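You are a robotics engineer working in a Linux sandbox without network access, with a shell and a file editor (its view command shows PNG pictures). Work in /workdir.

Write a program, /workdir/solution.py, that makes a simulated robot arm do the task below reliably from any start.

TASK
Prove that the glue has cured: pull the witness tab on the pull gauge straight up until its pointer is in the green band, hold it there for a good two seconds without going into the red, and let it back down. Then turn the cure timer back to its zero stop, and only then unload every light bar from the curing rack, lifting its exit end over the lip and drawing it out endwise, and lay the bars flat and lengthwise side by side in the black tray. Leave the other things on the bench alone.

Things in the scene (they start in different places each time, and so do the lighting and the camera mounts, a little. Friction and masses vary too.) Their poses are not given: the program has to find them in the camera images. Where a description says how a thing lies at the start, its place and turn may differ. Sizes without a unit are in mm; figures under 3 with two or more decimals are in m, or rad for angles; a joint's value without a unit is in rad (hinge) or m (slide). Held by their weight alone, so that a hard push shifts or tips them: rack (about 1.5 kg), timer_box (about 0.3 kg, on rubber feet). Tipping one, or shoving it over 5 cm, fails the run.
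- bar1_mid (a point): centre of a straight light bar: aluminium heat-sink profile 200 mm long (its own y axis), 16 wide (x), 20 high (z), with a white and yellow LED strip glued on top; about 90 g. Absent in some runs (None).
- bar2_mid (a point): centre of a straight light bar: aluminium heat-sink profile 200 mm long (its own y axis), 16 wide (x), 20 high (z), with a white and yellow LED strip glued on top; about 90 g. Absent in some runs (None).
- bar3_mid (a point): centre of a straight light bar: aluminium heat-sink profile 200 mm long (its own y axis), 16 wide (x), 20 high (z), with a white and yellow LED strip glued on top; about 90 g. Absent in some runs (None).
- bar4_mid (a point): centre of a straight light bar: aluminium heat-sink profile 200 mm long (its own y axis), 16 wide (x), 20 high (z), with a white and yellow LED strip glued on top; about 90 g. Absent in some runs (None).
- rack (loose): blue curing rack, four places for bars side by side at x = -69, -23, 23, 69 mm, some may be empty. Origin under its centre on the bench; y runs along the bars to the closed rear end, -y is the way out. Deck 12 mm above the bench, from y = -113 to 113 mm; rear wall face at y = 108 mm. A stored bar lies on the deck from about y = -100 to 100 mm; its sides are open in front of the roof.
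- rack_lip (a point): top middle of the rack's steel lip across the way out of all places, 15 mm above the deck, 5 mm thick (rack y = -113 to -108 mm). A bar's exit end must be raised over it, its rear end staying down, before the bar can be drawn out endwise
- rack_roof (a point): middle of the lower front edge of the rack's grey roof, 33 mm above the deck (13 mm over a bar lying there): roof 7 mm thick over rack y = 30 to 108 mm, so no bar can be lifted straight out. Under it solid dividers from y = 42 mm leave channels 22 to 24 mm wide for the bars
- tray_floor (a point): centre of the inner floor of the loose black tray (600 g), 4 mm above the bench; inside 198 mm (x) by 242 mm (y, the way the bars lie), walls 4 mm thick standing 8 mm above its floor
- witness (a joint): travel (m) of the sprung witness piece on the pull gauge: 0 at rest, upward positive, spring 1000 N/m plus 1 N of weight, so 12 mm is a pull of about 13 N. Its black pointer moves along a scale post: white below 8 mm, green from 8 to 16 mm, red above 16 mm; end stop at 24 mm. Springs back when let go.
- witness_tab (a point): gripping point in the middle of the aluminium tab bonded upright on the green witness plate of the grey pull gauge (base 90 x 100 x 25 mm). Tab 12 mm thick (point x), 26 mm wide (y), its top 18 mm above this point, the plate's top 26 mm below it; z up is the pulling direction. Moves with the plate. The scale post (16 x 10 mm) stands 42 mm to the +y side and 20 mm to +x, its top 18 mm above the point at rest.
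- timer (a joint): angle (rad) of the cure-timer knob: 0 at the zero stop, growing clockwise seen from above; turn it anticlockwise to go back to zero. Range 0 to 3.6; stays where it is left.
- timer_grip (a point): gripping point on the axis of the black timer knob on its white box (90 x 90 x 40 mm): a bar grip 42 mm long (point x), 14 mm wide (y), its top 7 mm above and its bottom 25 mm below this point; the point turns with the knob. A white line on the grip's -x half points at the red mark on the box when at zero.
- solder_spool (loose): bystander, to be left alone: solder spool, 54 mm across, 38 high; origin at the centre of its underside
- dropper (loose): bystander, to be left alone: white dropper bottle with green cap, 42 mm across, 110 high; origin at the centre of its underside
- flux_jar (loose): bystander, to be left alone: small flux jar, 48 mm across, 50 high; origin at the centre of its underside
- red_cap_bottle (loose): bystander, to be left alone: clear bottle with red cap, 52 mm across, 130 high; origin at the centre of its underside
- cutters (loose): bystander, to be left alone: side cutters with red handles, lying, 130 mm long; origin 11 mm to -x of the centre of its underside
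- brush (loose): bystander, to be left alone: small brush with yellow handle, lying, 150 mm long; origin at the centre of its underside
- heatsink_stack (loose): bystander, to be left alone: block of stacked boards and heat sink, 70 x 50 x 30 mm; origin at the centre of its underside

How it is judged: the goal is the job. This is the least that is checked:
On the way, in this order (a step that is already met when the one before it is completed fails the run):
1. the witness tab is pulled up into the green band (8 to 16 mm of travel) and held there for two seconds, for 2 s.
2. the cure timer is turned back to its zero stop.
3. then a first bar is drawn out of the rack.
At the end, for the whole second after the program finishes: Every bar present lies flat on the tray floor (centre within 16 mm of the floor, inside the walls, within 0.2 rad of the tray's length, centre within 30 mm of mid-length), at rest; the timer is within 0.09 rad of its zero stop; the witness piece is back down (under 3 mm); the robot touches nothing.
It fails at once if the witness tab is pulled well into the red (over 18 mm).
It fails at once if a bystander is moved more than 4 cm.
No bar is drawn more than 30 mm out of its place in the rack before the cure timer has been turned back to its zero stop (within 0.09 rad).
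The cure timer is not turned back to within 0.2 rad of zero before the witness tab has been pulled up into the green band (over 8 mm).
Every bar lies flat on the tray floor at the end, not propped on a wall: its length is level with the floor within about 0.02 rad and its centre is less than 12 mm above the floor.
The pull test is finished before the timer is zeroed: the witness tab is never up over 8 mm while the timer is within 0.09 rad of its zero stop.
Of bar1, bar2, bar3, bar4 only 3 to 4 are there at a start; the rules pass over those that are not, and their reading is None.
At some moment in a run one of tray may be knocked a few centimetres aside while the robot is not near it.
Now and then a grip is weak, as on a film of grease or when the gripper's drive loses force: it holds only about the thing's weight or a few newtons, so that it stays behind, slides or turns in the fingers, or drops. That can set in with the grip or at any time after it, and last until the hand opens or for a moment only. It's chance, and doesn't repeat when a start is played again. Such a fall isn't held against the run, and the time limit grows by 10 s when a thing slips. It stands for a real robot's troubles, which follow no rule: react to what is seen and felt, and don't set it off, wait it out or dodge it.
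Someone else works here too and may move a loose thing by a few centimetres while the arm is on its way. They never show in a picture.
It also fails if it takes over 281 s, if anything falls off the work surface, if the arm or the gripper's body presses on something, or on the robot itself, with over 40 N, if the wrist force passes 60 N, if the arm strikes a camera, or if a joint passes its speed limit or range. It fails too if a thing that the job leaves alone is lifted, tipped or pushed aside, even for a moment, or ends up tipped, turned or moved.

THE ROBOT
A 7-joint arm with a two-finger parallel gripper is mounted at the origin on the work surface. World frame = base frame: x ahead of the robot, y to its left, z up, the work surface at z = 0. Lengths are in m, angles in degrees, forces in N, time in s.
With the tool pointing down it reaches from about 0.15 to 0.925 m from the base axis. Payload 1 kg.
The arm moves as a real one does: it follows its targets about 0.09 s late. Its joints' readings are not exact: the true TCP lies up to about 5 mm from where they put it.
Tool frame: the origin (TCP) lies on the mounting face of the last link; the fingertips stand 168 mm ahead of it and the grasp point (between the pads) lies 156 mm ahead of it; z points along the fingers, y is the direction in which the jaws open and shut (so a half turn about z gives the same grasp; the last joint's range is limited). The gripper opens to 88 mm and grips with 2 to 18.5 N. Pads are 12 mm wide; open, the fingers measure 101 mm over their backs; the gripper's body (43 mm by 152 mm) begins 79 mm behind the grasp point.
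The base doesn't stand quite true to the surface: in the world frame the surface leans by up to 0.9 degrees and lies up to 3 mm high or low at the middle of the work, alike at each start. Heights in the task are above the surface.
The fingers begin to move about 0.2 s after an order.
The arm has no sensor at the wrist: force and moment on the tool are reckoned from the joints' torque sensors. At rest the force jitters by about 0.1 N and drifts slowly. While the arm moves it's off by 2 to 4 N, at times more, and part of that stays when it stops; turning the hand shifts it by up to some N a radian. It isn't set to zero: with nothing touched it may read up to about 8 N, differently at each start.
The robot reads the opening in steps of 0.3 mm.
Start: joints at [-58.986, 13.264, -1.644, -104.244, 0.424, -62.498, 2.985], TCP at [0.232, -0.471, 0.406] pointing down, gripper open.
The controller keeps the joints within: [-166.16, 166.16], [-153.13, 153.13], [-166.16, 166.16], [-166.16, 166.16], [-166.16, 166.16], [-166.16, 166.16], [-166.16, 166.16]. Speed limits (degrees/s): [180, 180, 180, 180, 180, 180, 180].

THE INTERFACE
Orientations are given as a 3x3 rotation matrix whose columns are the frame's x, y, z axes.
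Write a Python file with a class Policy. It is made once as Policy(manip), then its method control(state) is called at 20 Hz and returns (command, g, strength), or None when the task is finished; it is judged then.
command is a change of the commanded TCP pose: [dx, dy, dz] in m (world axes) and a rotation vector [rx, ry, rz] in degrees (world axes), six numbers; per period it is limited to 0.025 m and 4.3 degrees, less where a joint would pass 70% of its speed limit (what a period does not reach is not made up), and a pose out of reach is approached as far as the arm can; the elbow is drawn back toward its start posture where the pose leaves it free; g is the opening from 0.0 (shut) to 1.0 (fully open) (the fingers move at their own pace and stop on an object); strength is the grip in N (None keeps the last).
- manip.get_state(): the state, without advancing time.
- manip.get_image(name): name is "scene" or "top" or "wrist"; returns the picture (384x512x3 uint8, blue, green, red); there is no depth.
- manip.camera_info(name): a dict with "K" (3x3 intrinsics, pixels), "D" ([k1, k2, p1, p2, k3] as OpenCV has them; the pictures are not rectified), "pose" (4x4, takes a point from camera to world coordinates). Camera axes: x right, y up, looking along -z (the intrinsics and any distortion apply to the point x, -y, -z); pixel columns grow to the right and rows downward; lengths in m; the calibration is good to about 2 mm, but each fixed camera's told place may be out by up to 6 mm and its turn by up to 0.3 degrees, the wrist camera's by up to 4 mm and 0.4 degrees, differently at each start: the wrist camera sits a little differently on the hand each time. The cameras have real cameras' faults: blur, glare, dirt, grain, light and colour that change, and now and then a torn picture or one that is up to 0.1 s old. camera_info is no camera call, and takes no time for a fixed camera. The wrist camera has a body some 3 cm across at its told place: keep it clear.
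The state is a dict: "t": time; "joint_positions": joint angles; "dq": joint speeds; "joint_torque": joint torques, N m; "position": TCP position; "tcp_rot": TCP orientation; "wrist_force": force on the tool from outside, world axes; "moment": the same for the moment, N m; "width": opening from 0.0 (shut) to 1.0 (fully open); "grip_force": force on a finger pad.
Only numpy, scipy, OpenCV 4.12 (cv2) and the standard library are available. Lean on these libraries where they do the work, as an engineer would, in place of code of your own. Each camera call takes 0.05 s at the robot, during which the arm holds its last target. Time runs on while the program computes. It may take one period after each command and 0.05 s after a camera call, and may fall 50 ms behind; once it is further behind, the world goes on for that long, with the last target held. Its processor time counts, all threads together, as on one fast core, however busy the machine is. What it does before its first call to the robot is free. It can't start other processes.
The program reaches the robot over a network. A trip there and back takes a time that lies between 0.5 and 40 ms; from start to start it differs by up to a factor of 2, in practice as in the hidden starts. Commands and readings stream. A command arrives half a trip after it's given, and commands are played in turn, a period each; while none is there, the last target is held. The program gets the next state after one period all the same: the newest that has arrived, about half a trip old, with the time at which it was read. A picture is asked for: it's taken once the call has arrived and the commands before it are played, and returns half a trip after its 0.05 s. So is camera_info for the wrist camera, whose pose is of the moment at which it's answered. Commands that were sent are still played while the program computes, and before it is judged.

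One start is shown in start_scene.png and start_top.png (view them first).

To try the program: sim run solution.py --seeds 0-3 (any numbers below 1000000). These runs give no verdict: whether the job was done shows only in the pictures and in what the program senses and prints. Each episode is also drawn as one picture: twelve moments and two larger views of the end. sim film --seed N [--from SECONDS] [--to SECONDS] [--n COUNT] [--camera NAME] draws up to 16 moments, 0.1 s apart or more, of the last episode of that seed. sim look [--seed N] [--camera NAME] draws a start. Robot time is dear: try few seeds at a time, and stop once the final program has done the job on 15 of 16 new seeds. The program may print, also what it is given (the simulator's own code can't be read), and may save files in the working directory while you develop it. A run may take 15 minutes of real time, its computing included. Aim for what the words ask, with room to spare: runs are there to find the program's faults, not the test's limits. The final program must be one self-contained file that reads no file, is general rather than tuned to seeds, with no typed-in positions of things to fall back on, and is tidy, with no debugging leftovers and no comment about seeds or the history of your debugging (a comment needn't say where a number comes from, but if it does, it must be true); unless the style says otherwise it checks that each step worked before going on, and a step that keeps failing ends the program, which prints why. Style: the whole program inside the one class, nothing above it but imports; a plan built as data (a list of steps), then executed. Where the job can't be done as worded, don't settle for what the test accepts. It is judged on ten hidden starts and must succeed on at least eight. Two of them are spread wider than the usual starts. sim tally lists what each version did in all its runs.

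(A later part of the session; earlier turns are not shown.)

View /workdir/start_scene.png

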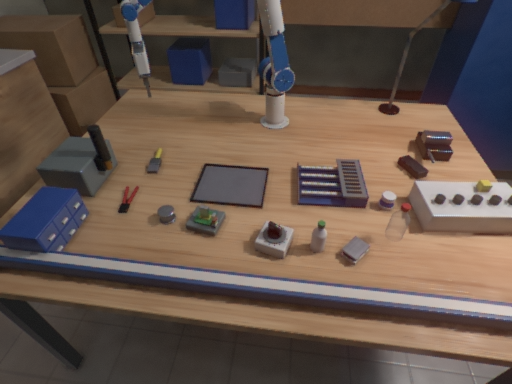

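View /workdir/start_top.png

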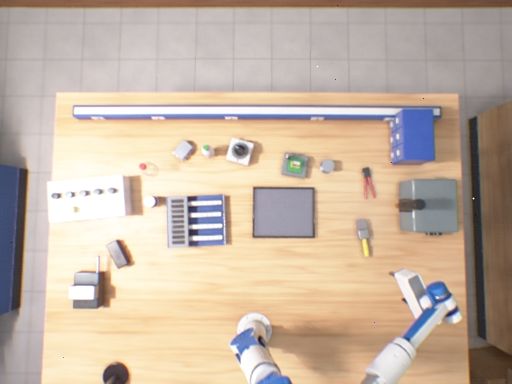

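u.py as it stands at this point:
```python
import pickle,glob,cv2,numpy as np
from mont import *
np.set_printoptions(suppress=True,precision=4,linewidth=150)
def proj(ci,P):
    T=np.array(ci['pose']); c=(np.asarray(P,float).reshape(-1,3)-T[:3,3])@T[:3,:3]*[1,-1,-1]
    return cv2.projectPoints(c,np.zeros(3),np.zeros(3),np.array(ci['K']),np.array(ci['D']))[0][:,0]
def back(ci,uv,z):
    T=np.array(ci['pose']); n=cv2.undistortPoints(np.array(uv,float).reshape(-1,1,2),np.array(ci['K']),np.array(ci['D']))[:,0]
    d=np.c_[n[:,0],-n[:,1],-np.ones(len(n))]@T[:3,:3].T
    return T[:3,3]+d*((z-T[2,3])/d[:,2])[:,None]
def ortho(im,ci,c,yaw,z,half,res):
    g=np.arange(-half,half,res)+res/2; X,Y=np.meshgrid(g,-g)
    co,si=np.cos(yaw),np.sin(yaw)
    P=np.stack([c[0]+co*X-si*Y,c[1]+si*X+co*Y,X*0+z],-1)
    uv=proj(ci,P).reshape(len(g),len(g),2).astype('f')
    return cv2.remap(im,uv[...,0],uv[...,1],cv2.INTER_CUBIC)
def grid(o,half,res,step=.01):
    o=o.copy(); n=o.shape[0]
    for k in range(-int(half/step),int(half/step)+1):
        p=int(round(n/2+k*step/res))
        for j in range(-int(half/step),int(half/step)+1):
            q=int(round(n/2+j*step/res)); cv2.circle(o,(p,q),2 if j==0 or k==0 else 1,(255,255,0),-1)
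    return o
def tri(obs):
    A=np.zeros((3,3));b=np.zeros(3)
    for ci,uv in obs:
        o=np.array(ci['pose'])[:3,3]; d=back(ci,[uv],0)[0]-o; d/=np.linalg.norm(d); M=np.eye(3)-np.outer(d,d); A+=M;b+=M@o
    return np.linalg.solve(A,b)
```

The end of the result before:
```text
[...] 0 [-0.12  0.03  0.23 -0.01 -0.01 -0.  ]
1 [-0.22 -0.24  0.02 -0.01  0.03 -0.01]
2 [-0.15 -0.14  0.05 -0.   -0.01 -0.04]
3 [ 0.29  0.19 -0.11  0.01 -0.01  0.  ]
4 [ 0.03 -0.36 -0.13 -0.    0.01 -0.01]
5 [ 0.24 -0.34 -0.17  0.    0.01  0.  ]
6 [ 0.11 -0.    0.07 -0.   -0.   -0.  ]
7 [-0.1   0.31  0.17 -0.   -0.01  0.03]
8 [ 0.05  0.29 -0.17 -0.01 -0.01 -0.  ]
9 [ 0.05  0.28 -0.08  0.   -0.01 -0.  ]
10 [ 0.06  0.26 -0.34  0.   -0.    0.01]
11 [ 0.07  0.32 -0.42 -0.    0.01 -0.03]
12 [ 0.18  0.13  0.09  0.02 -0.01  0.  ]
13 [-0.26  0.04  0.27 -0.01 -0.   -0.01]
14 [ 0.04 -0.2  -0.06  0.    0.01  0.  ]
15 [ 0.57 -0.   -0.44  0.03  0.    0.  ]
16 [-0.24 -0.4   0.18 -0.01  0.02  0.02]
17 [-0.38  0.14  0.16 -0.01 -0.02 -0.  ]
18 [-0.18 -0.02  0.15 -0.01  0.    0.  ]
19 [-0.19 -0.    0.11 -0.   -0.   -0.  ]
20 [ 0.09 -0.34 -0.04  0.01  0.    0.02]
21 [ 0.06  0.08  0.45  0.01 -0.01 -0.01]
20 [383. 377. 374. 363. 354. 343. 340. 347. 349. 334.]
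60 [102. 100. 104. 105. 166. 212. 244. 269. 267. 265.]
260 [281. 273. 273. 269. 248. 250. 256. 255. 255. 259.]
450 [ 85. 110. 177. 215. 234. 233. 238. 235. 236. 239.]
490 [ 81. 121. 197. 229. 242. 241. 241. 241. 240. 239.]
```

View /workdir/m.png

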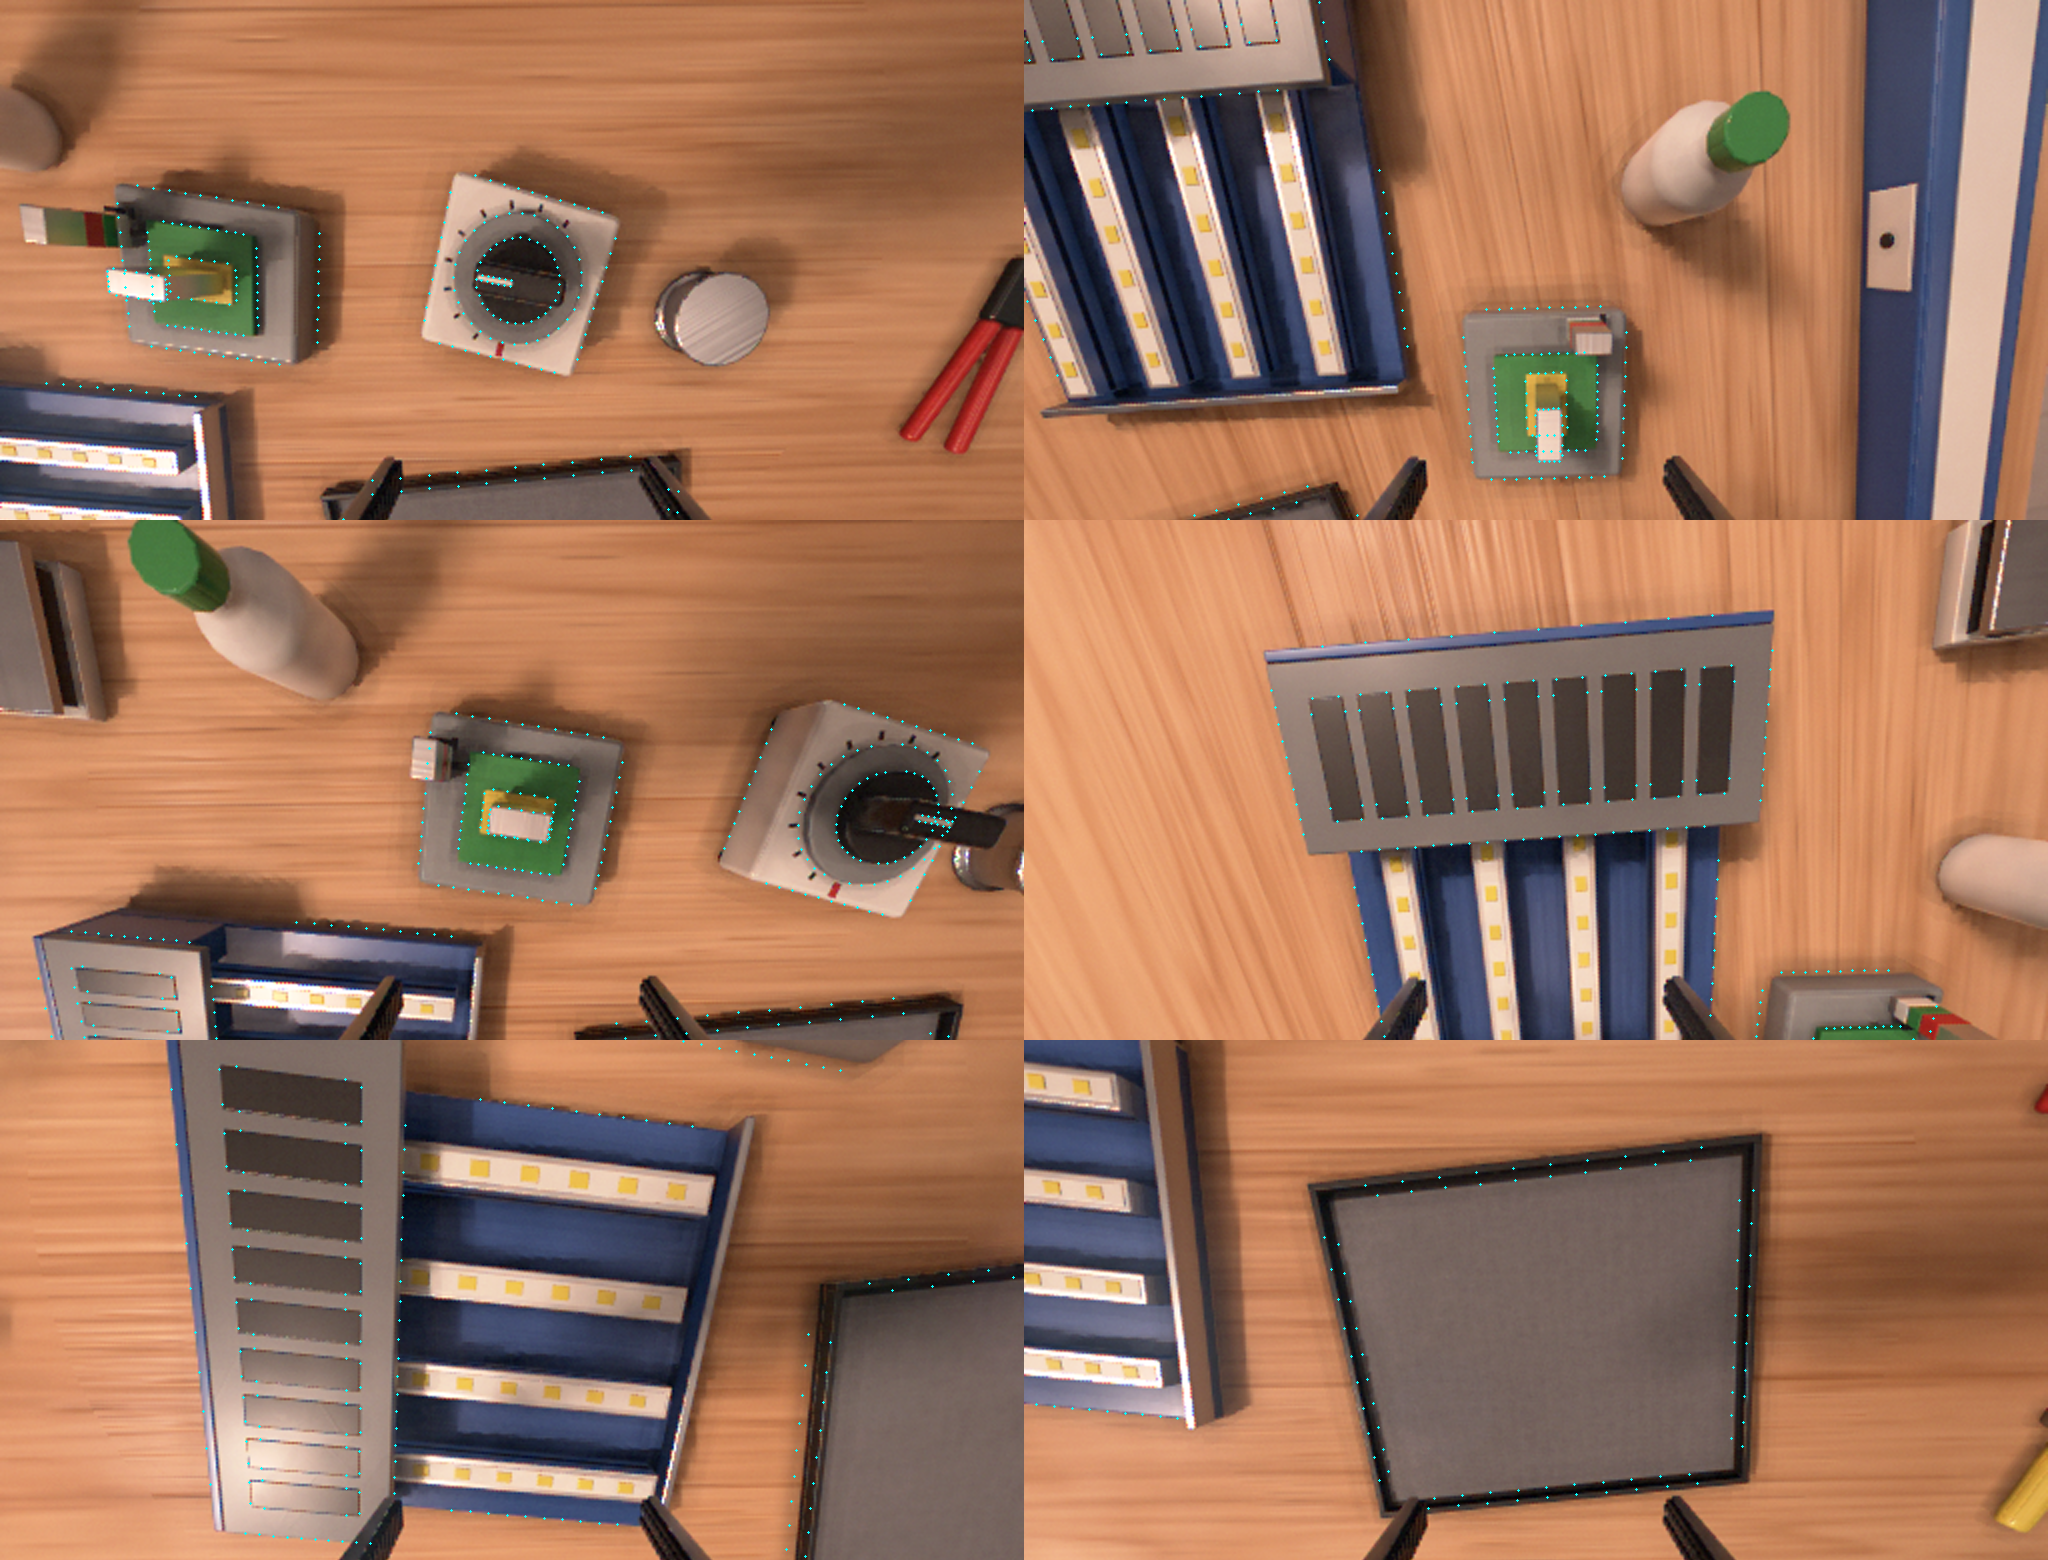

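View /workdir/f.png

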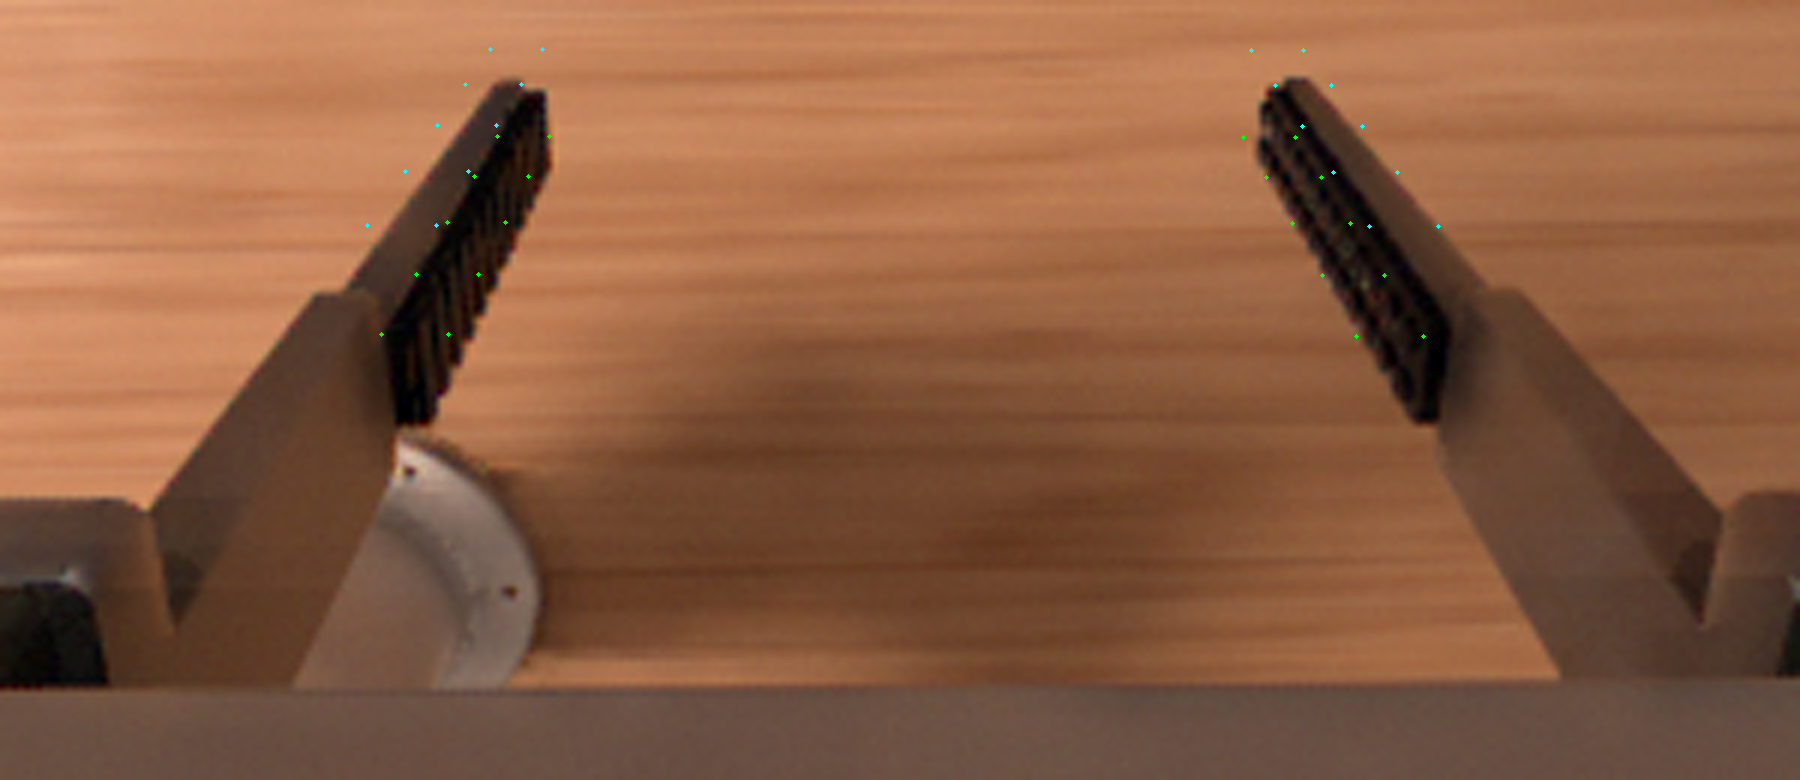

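```bash
cd /workdir; for s in $(seq 8 47); do sim look --seed $s --camera top >/dev/null; done; python3 -c "
from u import *
ims=[cv2.imread(f'pics/look_{i}.png')[105:285,110:410] for i in range(10,50)]
mont(ims,'m.png',5,1.3)"; sim tally
```

View /workdir/m.png

```text
version 1, ex1.py: 1 runs, on seeds 0; peak wrist force 1 N, highest fall 0 mm, largest shift of a thing to be left alone 0 mm
version 2, ex2.py: 1 runs, on seeds 0; peak wrist force 1 N, highest fall 0 mm, largest shift of a thing to be left alone 0 mm
The program as it stands hasn't run.
```

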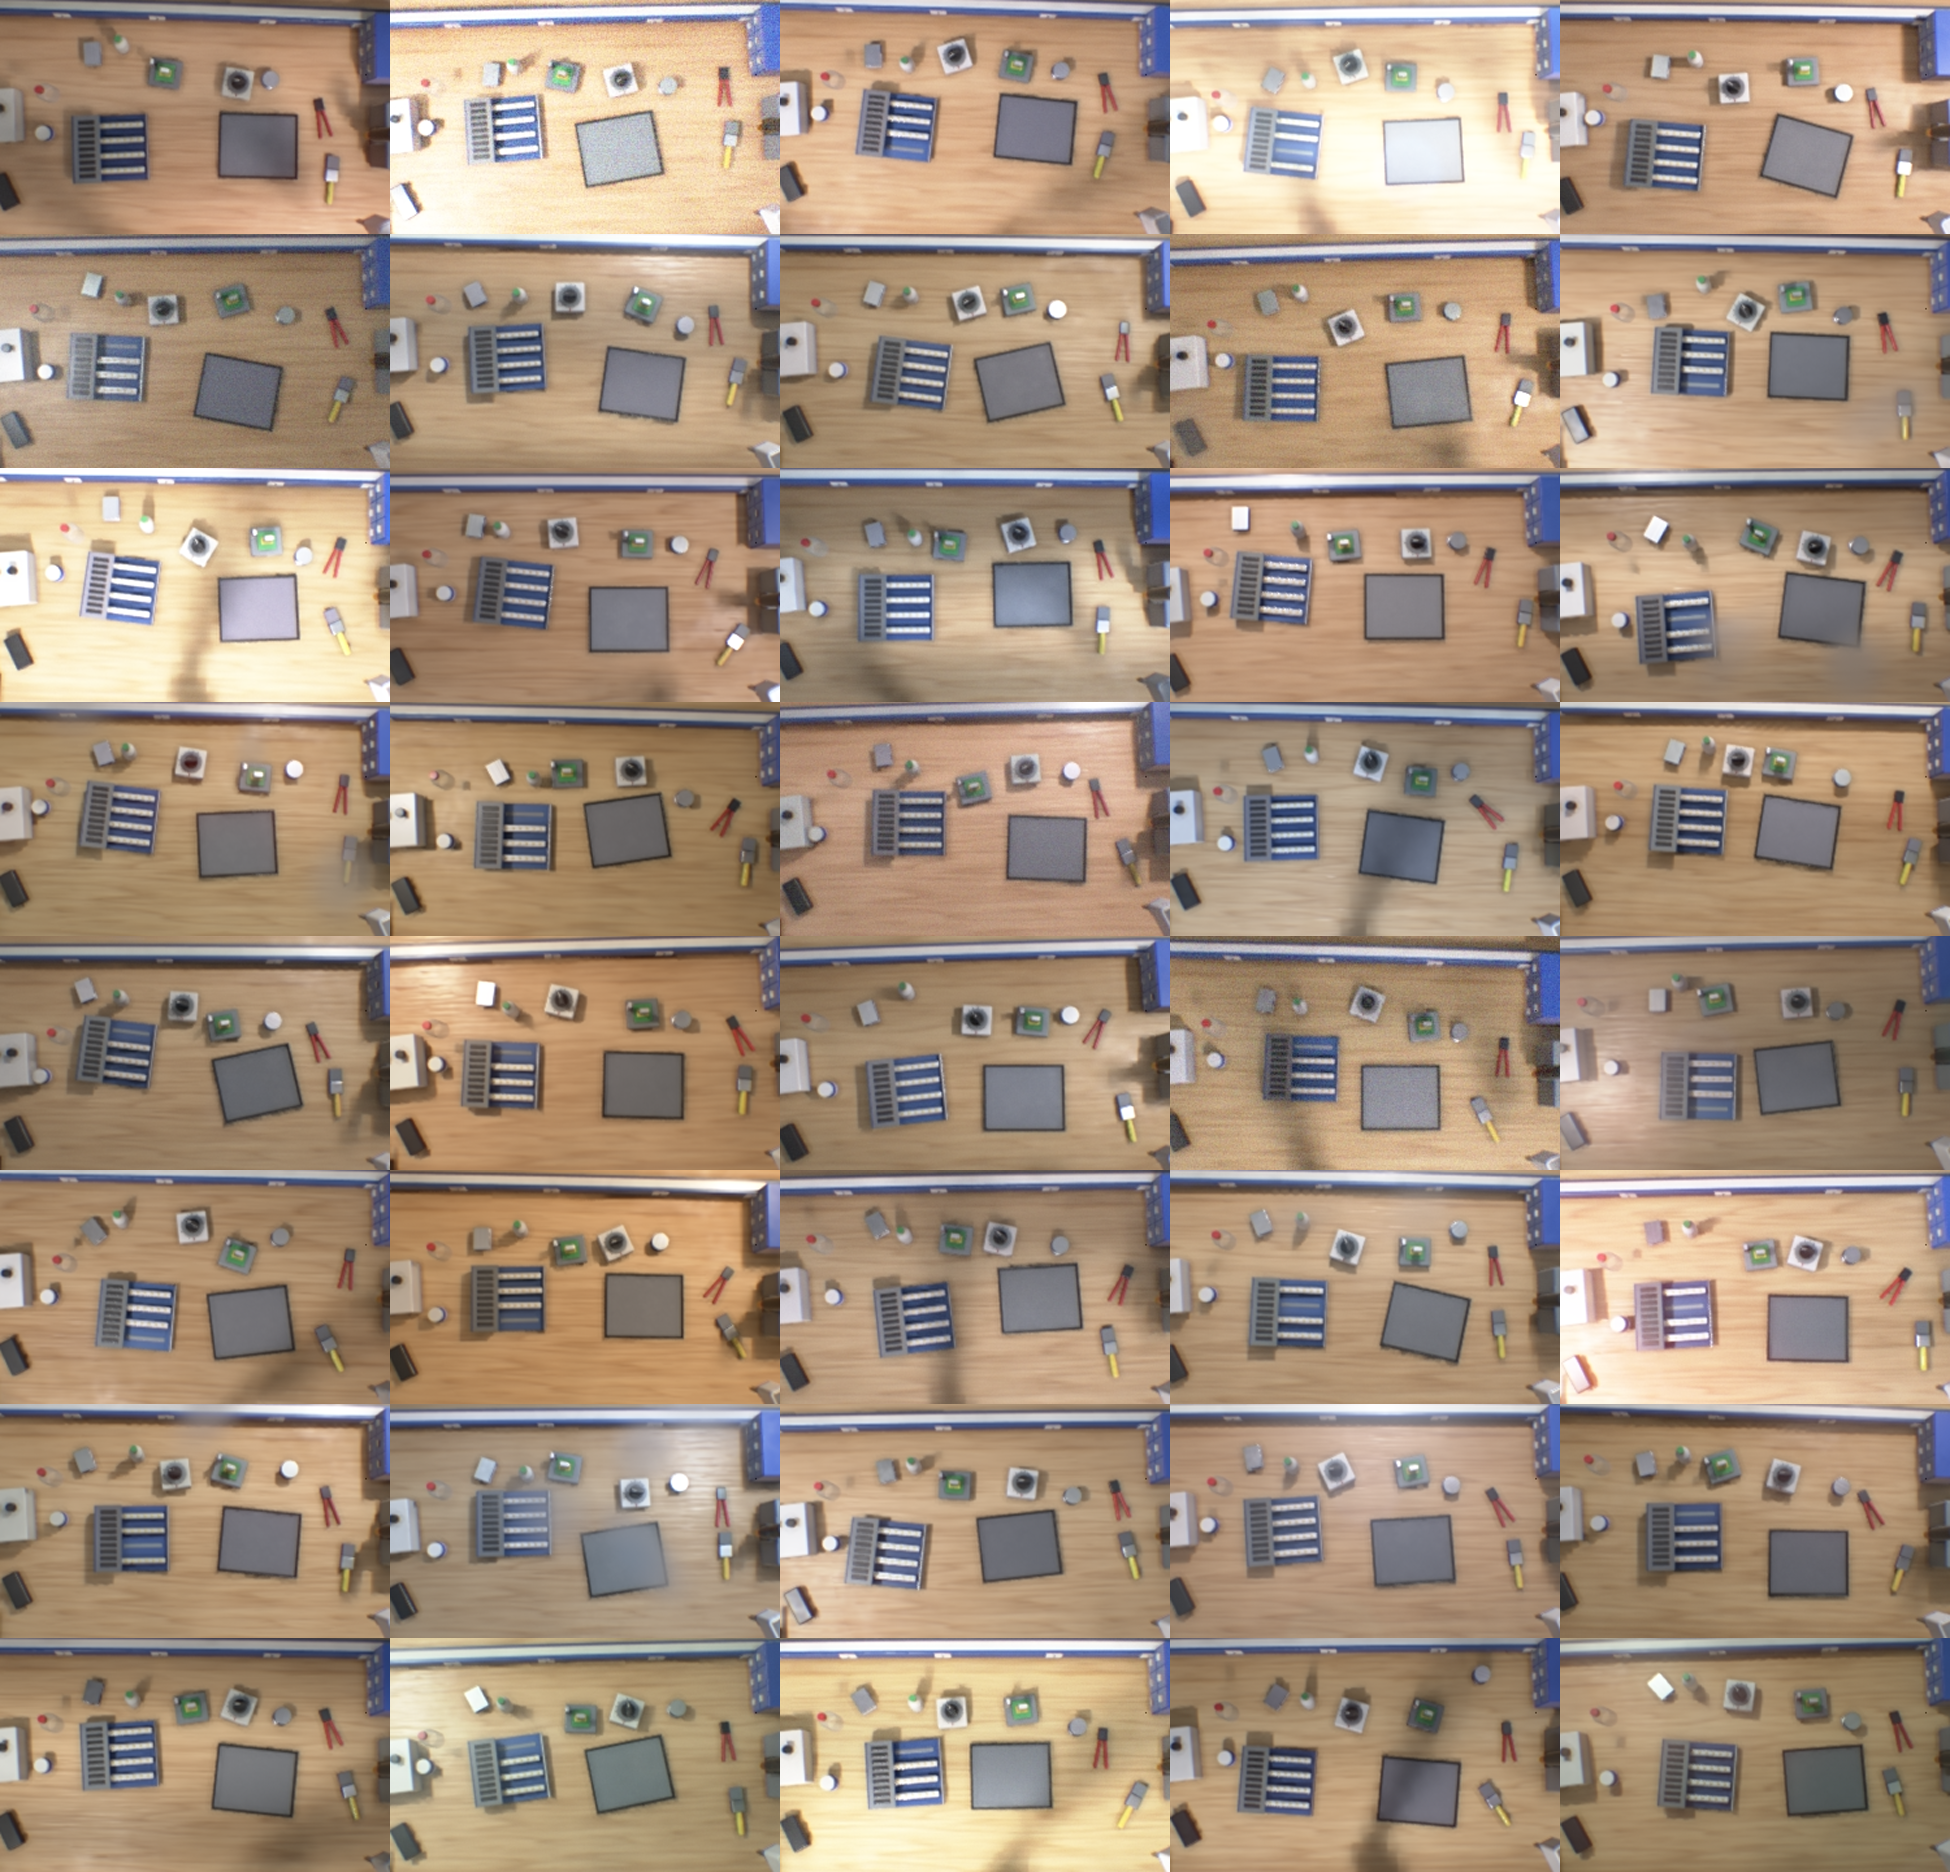

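```bash
cd /workdir; cat > head.txt <<'E'
from types import SimpleNamespace

import cv2
import numpy as np
from scipy.spatial.transform import Rotation


class Policy:
    """Pull test, cure timer, then the light bars from the rack into the tray.

    Poses are 4x4 matrices in metres. Shapes are written in millimetres. The
    hand frame sits at the grasp point with z up and the wrist camera on +x.
    """
E
cat > vision.txt <<'E'

    # ---------------------------------------------------------------- geometry

    @staticmethod
    def frame(x=0.0, y=0.0, z=0.0, yaw=0.0, pitch=0.0, roll=0.0):
        """Pose turned by yaw about z, then pitch about x, then roll about y."""
        pose = np.eye(4)
        pose[:3, :3] = Rotation.from_euler("ZXY", [yaw, pitch, roll]).as_matrix()
        pose[:3, 3] = x, y, z
        return pose

    @staticmethod
    def yaw(pose):
        return np.arctan2(-pose[0, 1], pose[1, 1])

    @staticmethod
    def wrap(angle, period=2 * np.pi):
        return (angle + period / 2) % period - period / 2

    @staticmethod
    def apply(pose, points):
        return np.asarray(points, float) @ pose[:3, :3].T + pose[:3, 3]

    @staticmethod
    def within(base, pose):
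        """The pose as seen from the frame `base`."""
        return np.linalg.solve(base, pose)

    # ------------------------------------------------------------------ models

    @staticmethod
    def box(x, y, half_x, half_y):
        return np.array([x, y]) + np.array([[-1, -1], [1, -1], [1, 1], [-1, 1]]) * [half_x, half_y]

    @staticmethod
    def disc(radius):
        angles = np.linspace(0, 2 * np.pi, 32, endpoint=False)
        return radius * np.c_[np.cos(angles), np.sin(angles)]

    def edge_points(self, start, end, inner, outer, drop=0.0, spacing=6.0):
        """Samples of an edge that has colour `inner` on its left.

        A row holds point, direction, colour step, and the height of the wall
        under the edge (negative where that wall faces inward).
        """
        start, end = np.array(start, float), np.array(end, float)
        length = np.linalg.norm(end - start)
        count = int(np.clip(length / spacing, 1, 16))
        step = np.sqrt(self.COLOURS[outer]) - np.sqrt(self.COLOURS[inner])
        return [np.r_[(start + (end - start) * (i + 1) / (count + 1)) / 1000,
                      (end - start) / length, step / np.linalg.norm(step), drop / 1000]
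                for i in range(count)]

    def model(self, height, cell, reach, faces, weights=(1.0, 2.0, 1.5)):
        """Search template and edge samples of a thing made of flat faces.

        A face is (outline, z, wall height, colour, colour beside it, sides to
        fit). `reach` is the outline that the template covers, `height` the
        plane it is matched in and `cell` its resolution.
        """
        edges = []
        for outline, z, drop, inner, outer, sides in faces:
            for i in range(len(outline)) if sides is None else sides:
                a, b = outline[i], outline[(i + 1) % len(outline)]
                edges += self.edge_points([*a, z], [*b, z], inner, outer, drop, 2 * cell)
        return SimpleNamespace(height=height / 1000, cell=cell / 1000, reach=reach, faces=faces,
                               weights=weights, edges=np.array(edges))

    def build_models(self):
        box, disc = self.box, self.disc

        def bar(end):
            body = box(0, (end - 100) / 2, 8, (end + 100) / 2)
            faces = [(body + [0, 0], 20, 0, "strip", "bed", None if end == 100 else [0, 1, 3])]
            faces += [(box(0, y, 3, 3.5), 20, 0, "led", "strip", None)
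                      for y in np.arange(-84, end - 4, 21)]
            margin = 7 if end == 100 else 0
            return self.model(20, 1.5, box(0, (end + margin - 107) / 2, 15, (end + margin + 107) / 2), faces)

        return {
            "gauge": self.model(33, 1.5, box(0, 0, 55, 60), [
                (box(0, 0, 45, 50), 25, 25, "grey", "wood", None),
                (box(0, 0, 28, 28), 33, 3, "green", "grey", None),
                (box(0, 0, 11, 18), 33, 0, "glue", "green", None),
                (box(0, 0, 6, 13), 77, 0, "white", "green", None),
                (box(20, 42, 8, 5), 77, 0, "white", "grey", [])]),
            "timer": self.model(44, 1.5, box(0, 0, 55, 55), [
                (box(0, 0, 45, 45), 40, 37, "white", "wood", None),
                (disc(34), 46, 6, "dial", "white", None),
                (disc(21.5), 53, 7, "black", "dial", None),
                (box(-40, 0, 4, 1.7), 40, 0, "red", "white", [])]),
            "rack": self.model(42, 3, box(0, 0, 117, 128), [
                (box(0, -42, 102, 72), 12, 12, "blue", "wood", [1, 3]),
                (box(0, 110.5, 102, 2.5), 52, 52, "blue", "wood", [2]),
                (box(0, 69, 102, 39), 52, 7, "grey", "wood", [1, 3]),
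                (box(0, 69, 102, 39), 52, 7, "grey", "blue", [0]),
                *[(box(x, 69, 7, 25), 52, 0, "slot", "grey", None) for x in range(-80, 81, 20)],
                *[(box(x * 1000, -35, 7, 65), 32, 0, "grey", "blue", []) for x in self.PLACES]]),
            "tray": self.model(10, 3, box(0, 0, 118, 140), [
                (box(0, 0, 103, 125), 12, 12, "black", "wood", None),
                (box(0, 0, 99, 121), 12, -8, "floor", "black", None),
                (box(0, 0, 80, 108), 4, 0, None, None, [])]),
            "bar": bar(100),
            "bar end": bar(10),
        }

    # ------------------------------------------------------------------ vision

    @staticmethod
    def project(view, points):
        local = (points - view.pose[:3, 3]) @ view.pose[:3, :3]
        depth = np.maximum(-local[..., 2], 1e-3)
        x, y = local[..., 0] / depth, -local[..., 1] / depth
        k1, k2, p1, p2, k3 = view.D
        r2 = np.minimum(x * x + y * y, 1.2)
        gain = 1 + r2 * (k1 + r2 * (k2 + r2 * k3))
        u = x * gain + 2 * p1 * x * y + p2 * (r2 + 2 * x * x)
        v = y * gain + 2 * p2 * x * y + p1 * (r2 + 2 * y * y)
        return np.stack([view.K[0, 0] * u + view.K[0, 2], view.K[1, 1] * v + view.K[1, 2]], -1)

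    @staticmethod
    def sample(image, pixels):
        return cv2.remap(image, pixels.astype(np.float32), None, cv2.INTER_LINEAR)

    @staticmethod
    def features(colours, weights):
        """Brightness and two hue channels; a change of light only adds a constant."""
        blue, green, red = np.moveaxis(np.log(colours + 25), -1, 0)
        channels = [(blue + green + red) / 3, red - green, green - blue]
        return (np.stack(channels, -1) * weights).astype(np.float32)

    def template(self, model, yaw, cell):
        """Zero-mean, unit-length picture of the model from above, and its mask."""
        half = np.ceil(np.abs(self.apply(self.frame(yaw=yaw), np.c_[model.reach, np.zeros(4)])[:, :2])
                       .max(0) / 1000 / cell).astype(int)
        size, fine = 2 * half + 1, 3
        paint = np.zeros((size[1] * fine, size[0] * fine, 4), np.float32)
        turn = self.frame(yaw=yaw)[:2, :2]
        ground = (model.reach, 0, 0, model.faces[0][4])
        for outline, _, _, colour, *_ in [ground, *model.faces]:
            corners = (outline @ turn.T / 1000 / cell + half + 0.5) * fine - 0.5
            value = (*self.COLOURS[colour], 1) if colour else (0, 0, 0, 0)
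            cv2.fillPoly(paint, [np.round(corners * 16).astype(np.int32)], value, shift=4)
        paint = cv2.resize(paint, tuple(size), interpolation=cv2.INTER_AREA)
        paint = cv2.GaussianBlur(paint, (0, 0), 0.7)
        mask = (paint[..., 3] > 0.6).astype(np.float32)
        picture = self.features(paint[..., :3] / np.maximum(paint[..., 3:], 0.1), model.weights)
        picture = (picture - picture[mask > 0].mean(0)) * mask[..., None]
        return picture / np.linalg.norm(picture), mask

    def search(self, view, model, around, span, yaws, cell=None, count=1):
        """Best template matches as (score, pose), within `span` (x, y) of a pose."""
        cell = cell or model.cell
        templates = [self.template(model, yaw, cell) for yaw in yaws]
        margin = np.max([mask.shape[::-1] for _, mask in templates], 0) // 2
        steps = np.ceil(np.array(span) / cell).astype(int)
        x, y = np.meshgrid(*[np.arange(-n, n + 1) * cell for n in steps + margin])
        pixels = self.project(view, self.apply(around, np.stack([x, y, x * 0 + model.height], -1)))
        clear = self.sample(view.clear, pixels)[..., None]
        seen = self.features(self.sample(view.image, pixels), model.weights) * clear
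        filler = cv2.blur(seen, (31, 31)) / (cv2.blur(clear, (31, 31))[..., None] + 1e-3)
        mean = seen.sum((0, 1)) / (clear.sum() + 1)
        weight = np.minimum(cv2.blur(clear, (31, 31))[..., None] * 5, 1)
        seen = seen + (1 - clear) * (weight * filler + (1 - weight) * mean) - mean
        scores = []
        for picture, mask in templates:
            cut = margin - np.array(mask.shape[::-1]) // 2
            part = seen[cut[1]:seen.shape[0] - cut[1], cut[0]:seen.shape[1] - cut[0]]
            sums = [cv2.matchTemplate(channel, mask, cv2.TM_CCORR)
                    for channel in (*cv2.split(part), (part ** 2).sum(2))]
            spread = sums[3] - sum(s ** 2 for s in sums[:3]) / mask.sum() + 0.003 * mask.sum()
            scores.append(cv2.matchTemplate(part, picture, cv2.TM_CCORR) / np.sqrt(spread))
        best, turn = np.max(scores, 0), np.argmax(scores, 0)
        matches = []
        for _ in range(count):
            row, column = np.unravel_index(best.argmax(), best.shape)
            shift = (np.array([column, row]) - steps) * cell
            matches.append((best[row, column], around @ self.frame(*shift, yaw=yaws[turn[row, column]])))
            cv2.circle(best, (int(column), int(row)), int(0.012 / cell), -1, -1)
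        return matches

    def fit(self, view, edges, pose, freedom, windows=(5, 3, 2, 1.5)):
        """Refine a pose on the picture's edges; returns it and the share of edges found.

        `freedom` is how far the pose may be out: shifts along and turns about
        its own axes.
        """
        freedom, state, share = np.array(freedom), np.zeros(6), 0.0

        def posed(scaled):
            change = np.eye(4)
            change[:3, :3] = Rotation.from_rotvec(scaled[3:] * freedom[3:]).as_matrix()
            change[:3, 3] = scaled[:3] * freedom[:3]
            return pose @ change

        # Where the wall under an edge faces the camera, the outline is at its foot.
        to_eye = self.within(pose, view.pose)[:3, 3] - edges[:, :3]
        points = edges[:, :3].copy()
        points[:, 2] -= np.abs(edges[:, 9]) * (np.cross(to_eye, edges[:, 3:6])[:, 2] * edges[:, 9] > 0)
        for window in windows:
            now = posed(state)
            pixels = self.project(view, self.apply(now, points))
            along = self.project(view, self.apply(now, points + edges[:, 3:6] * 1e-3)) - pixels
            along /= np.linalg.norm(along, axis=1, keepdims=True) + 1e-9
            normal = np.c_[-along[:, 1], along[:, 0]]
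            offsets = np.arange(-window - 1, window + 1.1, 0.25)
            lines = pixels[:, None] + normal[:, None] * offsets[:, None]
            profile = np.sqrt(sum(self.sample(view.image, lines + k * along[:, None]) for k in (-1, 0, 1)) / 3)
            slope = ((profile[:, 6:] - profile[:, :-6]) * edges[:, None, 6:9]).sum(2)
            offsets = offsets[3:-3]
            peak = (slope * (1 - 0.3 * (offsets / window) ** 2)).argmax(1)
            visible = self.sample(view.clear, lines).min(1) > 0.9
            found = visible & (slope[np.arange(len(peak)), peak] > 0.35) & (np.abs(offsets[peak]) <= window)
            if found.sum() < 8:
                return pose, 0.0
            error = offsets[peak][found]
            jacobian = np.stack([((self.project(view, self.apply(posed(state + d), points)) - pixels)
                                  * normal).sum(1)[found] for d in np.eye(6) * 1e-3], 1) * 1e3
            step, weight = np.zeros(6), np.ones(len(error))
            for _ in range(6):
                weighted = jacobian.T * weight
                step = np.linalg.solve(weighted @ jacobian + np.eye(6), weighted @ error - state)
                weight = 1 / (1 + ((error - jacobian @ step) / (0.35 * window)) ** 2)
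            state = state + step
            share = (np.abs(error - jacobian @ step) < 1).sum() / max(visible.sum(), 0.4 * len(edges))
        return posed(state), share
E
cat > consts0.txt <<'E'
    PLACES = (-0.069, -0.023, 0.023, 0.069)
    COLOURS = {  # blue, green, red
        "wood": (115, 155, 200), "green": (65, 130, 55), "grey": (115, 117, 122),
        "white": (195, 200, 210), "dial": (110, 112, 118), "black": (42, 42, 45),
        "glue": (50, 155, 185), "blue": (125, 70, 45), "slot": (62, 62, 66),
        "floor": (108, 104, 108), "led": (100, 200, 230), "strip": (215, 222, 232),
        "bed": (110, 100, 105), "red": (50, 50, 170)}
E
cat head.txt consts0.txt vision.txt > v0.py; cat > t_top.py <<'E'
from u import *; import time
from v0 import *
cv2.setNumThreads(1)
P=Policy(); M=P.build_models()
ci=pickle.load(open(glob.glob('d/ex1*')[0],'rb'))[0][2]
out=[]
for i in list(range(1,9))+list(range(10,50)):
    im=cv2.imread(f'pics/look_{i}.png'); v=SimpleNamespace(image=cv2.GaussianBlur(im.astype('f'),(0,0),.6),pose=ci['pose'],K=ci['K'],D=ci['D'],clear=np.ones(im.shape[:2],'f'))
    t=time.time(); s=''
    for n,per,st in(('rack',360,8),('tray',180,4),('gauge',90,15),('timer',90,15)):
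        m=P.search(v,M[n],P.frame(.52,0),(.36,.6),np.radians(np.arange(0,per,st)),.004,40)
        sc,p=m[0]; sec=max([a for a,b in m if np.linalg.norm(b[:2,3]-p[:2,3])>.06]+[0])
        s+=f'{n} {sc:.2f}/{sec:.2f} {p[0,3]:.2f} {p[1,3]:.2f} {np.degrees(P.wrap(P.yaw(p),np.radians(per))):.0f} | '
    print(i,s,round(time.time()-t,1))
E
python3 t_top.py
```

```text
1 rack 0.71/0.64 0.50 0.20 -8 | tray 0.85/0.66 0.43 -0.12 4 | gauge 0.68/0.32 0.67 0.05 0 | timer 0.82/0.43 0.67 -0.13 -15 |  3.3
2 rack 0.73/0.63 0.50 0.26 8 | tray 0.78/0.68 0.42 -0.23 -12 | gauge 0.82/0.25 0.66 -0.20 0 | timer 0.78/0.46 0.64 0.05 0 |  3.1
3 rack 0.75/0.68 0.54 0.17 -8 | tray 0.82/0.68 0.43 -0.21 -4 | gauge 0.77/0.28 0.70 -0.02 -15 | timer 0.87/0.58 0.66 -0.20 0 |  3.5
4 rack 0.63/0.56 0.46 0.21 0 | tray 0.79/0.61 0.46 -0.20 0 | gauge 0.78/0.23 0.73 -0.02 0 | timer 0.71/0.46 0.72 -0.17 15 |  3.2
5 rack 0.82/0.73 0.51 0.14 -8 | tray 0.71/0.69 0.42 -0.21 -8 | gauge 0.78/0.28 0.67 -0.15 0 | timer 0.88/0.51 0.68 0.04 -15 |  3.4
6 rack 0.74/0.68 0.56 0.28 0 | tray 0.84/0.70 0.51 -0.22 -4 | gauge 0.86/0.26 0.70 0.07 0 | timer 0.89/0.48 0.69 -0.08 15 |  3.6
7 rack 0.78/0.64 0.49 0.16 0 | tray 0.82/0.70 0.44 -0.13 -4 | gauge 0.86/0.30 0.68 0.02 15 | timer 0.87/0.52 0.64 -0.14 15 |  3.5
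8 rack 0.75/0.67 0.56 0.21 -8 | tray 0.85/0.69 0.41 -0.22 4 | gauge 0.82/0.28 0.66 -0.13 0 | timer 0.87/0.53 0.68 0.00 0 |  3.3
10 rack 0.78/0.70 0.46 0.24 0 | tray 0.77/0.73 0.46 -0.22 -4 | gauge 0.85/0.28 0.69 0.07 0 | timer 0.89/0.57 0.65 -0.15 -15 |  3.1
11 rack 0.72/0.70 0.51 0.23 8 | tray 0.78/0.60 0.45 -0.13 8 | gauge 0.83/0.27 0.68 0.05 0 | timer 0.87/0.46 0.66 -0.13 15 |  3.4
12 rack 0.80/0.72 0.52 0.22 -8 | tray 0.81/0.70 0.51 -0.21 -8 | gauge 0.82/0.27 0.71 -0.15 0 | timer 0.86/0.51 0.74 0.04 15 |  3.4
13 rack 0.78/0.67 0.47 0.23 -8 | tray 0.61/0.55 0.47 0.23 -8 | gauge 0.83/0.32 0.67 -0.14 0 | timer 0.83/0.51 0.70 0.02 15 |  3.4
14 rack 0.75/0.73 0.44 0.25 -8 | tray 0.83/0.71 0.43 -0.18 -16 | gauge 0.81/0.28 0.69 -0.17 0 | timer 0.86/0.52 0.64 0.04 0 |  3.7
15 rack 0.70/0.68 0.50 0.17 176 | tray 0.86/0.68 0.42 -0.16 -12 | gauge 0.87/0.30 0.71 -0.14 15 | timer 0.85/0.47 0.68 0.08 0 |  3.9
16 rack 0.78/0.72 0.53 0.22 0 | tray 0.84/0.73 0.45 -0.20 -8 | gauge 0.65/0.29 0.69 -0.20 -30 | timer 0.81/0.55 0.72 0.02 0 |  3.8
17 rack 0.76/0.67 0.48 0.17 -8 | tray 0.81/0.69 0.45 -0.16 12 | gauge 0.75/0.26 0.71 -0.16 15 | timer 0.84/0.56 0.70 -0.00 15 |  3.8
18 rack 0.82/0.74 0.44 0.23 0 | tray 0.83/0.70 0.42 -0.22 4 | gauge 0.81/0.31 0.69 -0.15 0 | timer 0.85/0.53 0.62 0.04 30 |  3.8
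19 rack 0.73/0.70 0.51 0.18 0 | tray 0.86/0.70 0.50 -0.19 -4 | gauge 0.87/0.32 0.72 -0.15 0 | timer 0.85/0.59 0.67 0.00 -30 |  4.8
20 rack 0.79/0.68 0.54 0.21 -8 | tray 0.67/0.59 0.48 -0.22 0 | gauge 0.80/0.23 0.68 -0.24 0 | timer 0.84/0.49 0.66 -0.03 -30 |  3.9
21 rack 0.80/0.74 0.53 0.20 -8 | tray 0.86/0.71 0.44 -0.16 0 | gauge 0.79/0.29 0.68 -0.18 0 | timer 0.86/0.53 0.71 0.04 0 |  4.9
22 rack 0.79/0.70 0.48 0.22 0 | tray 0.80/0.71 0.52 -0.20 0 | gauge 0.84/0.26 0.67 0.06 0 | timer 0.83/0.56 0.70 -0.16 15 |  4.7
23 rack 0.76/0.69 0.54 0.26 -8 | tray 0.84/0.72 0.48 -0.14 0 | gauge 0.77/0.29 0.68 0.04 0 | timer 0.86/0.56 0.68 -0.18 0 |  5.0
24 rack 0.65/0.63 0.42 0.22 0 | tray 0.81/0.64 0.47 -0.23 -8 | gauge 0.77/0.27 0.70 -0.04 -15 | timer 0.88/0.53 0.66 -0.20 -15 |  4.9
25 rack 0.75/0.68 0.56 0.21 -8 | tray 0.74/0.69 0.47 -0.15 0 | gauge 0.56/0.23 0.68 -0.21 0 | timer 0.74/0.52 0.72 -0.01 -15 |  4.8
26 rack 0.74/0.69 0.50 0.20 0 | tray 0.84/0.71 0.52 -0.15 8 | gauge 0.87/0.23 0.69 0.03 0 | timer 0.87/0.55 0.70 -0.16 0 |  4.9
27 rack 0.75/0.62 0.54 0.18 0 | tray 0.80/0.69 0.46 -0.24 -4 | gauge 0.80/0.30 0.65 -0.02 15 | timer 0.78/0.54 0.70 -0.18 0 |  3.5
28 rack 0.82/0.72 0.52 0.24 0 | tray 0.77/0.69 0.46 -0.14 -8 | gauge 0.86/0.27 0.67 -0.20 0 | timer 0.89/0.53 0.72 -0.04 -15 |  3.9
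29 rack 0.71/0.69 0.54 0.18 0 | tray 0.81/0.65 0.51 -0.16 -8 | gauge 0.71/0.26 0.72 -0.10 0 | timer 0.84/0.52 0.73 0.03 -15 |  3.9
30 rack 0.74/0.65 0.55 0.22 -8 | tray 0.84/0.67 0.46 -0.21 12 | gauge 0.79/0.27 0.64 -0.11 0 | timer 0.83/0.55 0.69 0.02 0 |  3.8
31 rack 0.71/0.68 0.48 0.24 0 | tray 0.85/0.69 0.45 -0.20 0 | gauge 0.86/0.23 0.67 -0.20 0 | timer 0.87/0.53 0.71 0.05 -15 |  4.2
32 rack 0.79/0.75 0.44 0.19 8 | tray 0.87/0.69 0.41 -0.17 0 | gauge 0.76/0.26 0.65 -0.20 0 | timer 0.86/0.55 0.65 -0.03 0 |  3.8
33 rack 0.80/0.66 0.50 0.17 0 | tray 0.83/0.67 0.41 -0.13 0 | gauge 0.78/0.28 0.63 -0.21 0 | timer 0.86/0.52 0.70 -0.03 -15 |  4.2
34 rack 0.73/0.59 0.45 0.15 0 | tray 0.84/0.64 0.47 -0.15 4 | gauge 0.78/0.26 0.72 0.10 15 | timer 0.83/0.50 0.70 -0.15 0 |  3.5
35 rack 0.76/0.72 0.47 0.16 -8 | tray 0.83/0.72 0.44 -0.19 4 | gauge 0.80/0.29 0.65 -0.16 -15 | timer 0.83/0.46 0.74 -0.02 0 |  3.7
36 rack 0.78/0.65 0.52 0.21 0 | tray 0.78/0.71 0.49 -0.20 0 | gauge 0.84/0.28 0.66 0.02 0 | timer 0.85/0.55 0.68 -0.12 30 |  4.0
37 rack 0.79/0.72 0.45 0.16 8 | tray 0.86/0.67 0.52 -0.22 4 | gauge 0.85/0.27 0.70 0.04 0 | timer 0.87/0.54 0.70 -0.10 -15 |  4.0
38 rack 0.79/0.71 0.47 0.21 0 | tray 0.83/0.71 0.44 -0.21 -12 | gauge 0.76/0.28 0.66 -0.18 0 | timer 0.86/0.57 0.67 0.03 -15 |  3.9
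39 rack 0.56/0.56 0.47 0.22 0 | tray 0.80/0.52 0.42 -0.19 0 | gauge 0.81/0.24 0.65 -0.04 0 | timer 0.84/0.47 0.65 -0.18 -15 |  4.0
40 rack 0.83/0.70 0.50 0.17 0 | tray 0.78/0.71 0.48 -0.22 -4 | gauge 0.66/0.28 0.71 -0.13 0 | timer 0.81/0.54 0.69 0.04 15 |  3.8
41 rack 0.65/0.62 0.54 0.20 0 | tray 0.70/0.62 0.43 -0.14 8 | gauge 0.77/0.26 0.72 0.04 0 | timer 0.78/0.57 0.63 -0.18 0 |  3.9
42 rack 0.67/0.66 0.45 0.25 -8 | tray 0.84/0.66 0.47 -0.16 4 | gauge 0.86/0.27 0.66 0.04 0 | timer 0.86/0.52 0.66 -0.17 -15 |  4.3
43 rack 0.70/0.65 0.52 0.23 0 | tray 0.86/0.73 0.46 -0.17 4 | gauge 0.66/0.30 0.70 -0.17 0 | timer 0.80/0.54 0.70 0.06 30 |  3.9
44 rack 0.77/0.67 0.50 0.20 0 | tray 0.82/0.71 0.42 -0.18 0 | gauge 0.78/0.26 0.72 0.08 15 | timer 0.80/0.59 0.68 -0.11 -15 |  4.3
45 rack 0.77/0.69 0.55 0.21 0 | tray 0.83/0.73 0.47 -0.21 -8 | gauge 0.86/0.29 0.70 -0.01 0 | timer 0.83/0.50 0.70 -0.16 -15 |  3.4
46 rack 0.77/0.68 0.50 0.21 8 | tray 0.84/0.68 0.49 -0.16 12 | gauge 0.85/0.27 0.66 -0.01 0 | timer 0.86/0.53 0.68 -0.15 -15 |  4.2
47 rack 0.73/0.65 0.50 0.20 0 | tray 0.82/0.68 0.49 -0.13 0 | gauge 0.84/0.25 0.69 -0.17 0 | timer 0.85/0.50 0.68 0.05 0 |  4.0
48 rack 0.72/0.66 0.47 0.24 0 | tray 0.73/0.67 0.44 -0.19 -4 | gauge 0.80/0.23 0.67 -0.21 -15 | timer 0.85/0.53 0.67 0.02 -15 |  3.3
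49 rack 0.65/0.63 0.49 0.16 -8 | tray 0.84/0.67 0.47 -0.24 4 | gauge 0.81/0.24 0.71 -0.20 0 | timer 0.80/0.53 0.73 0.02 -15 |  4.0
```

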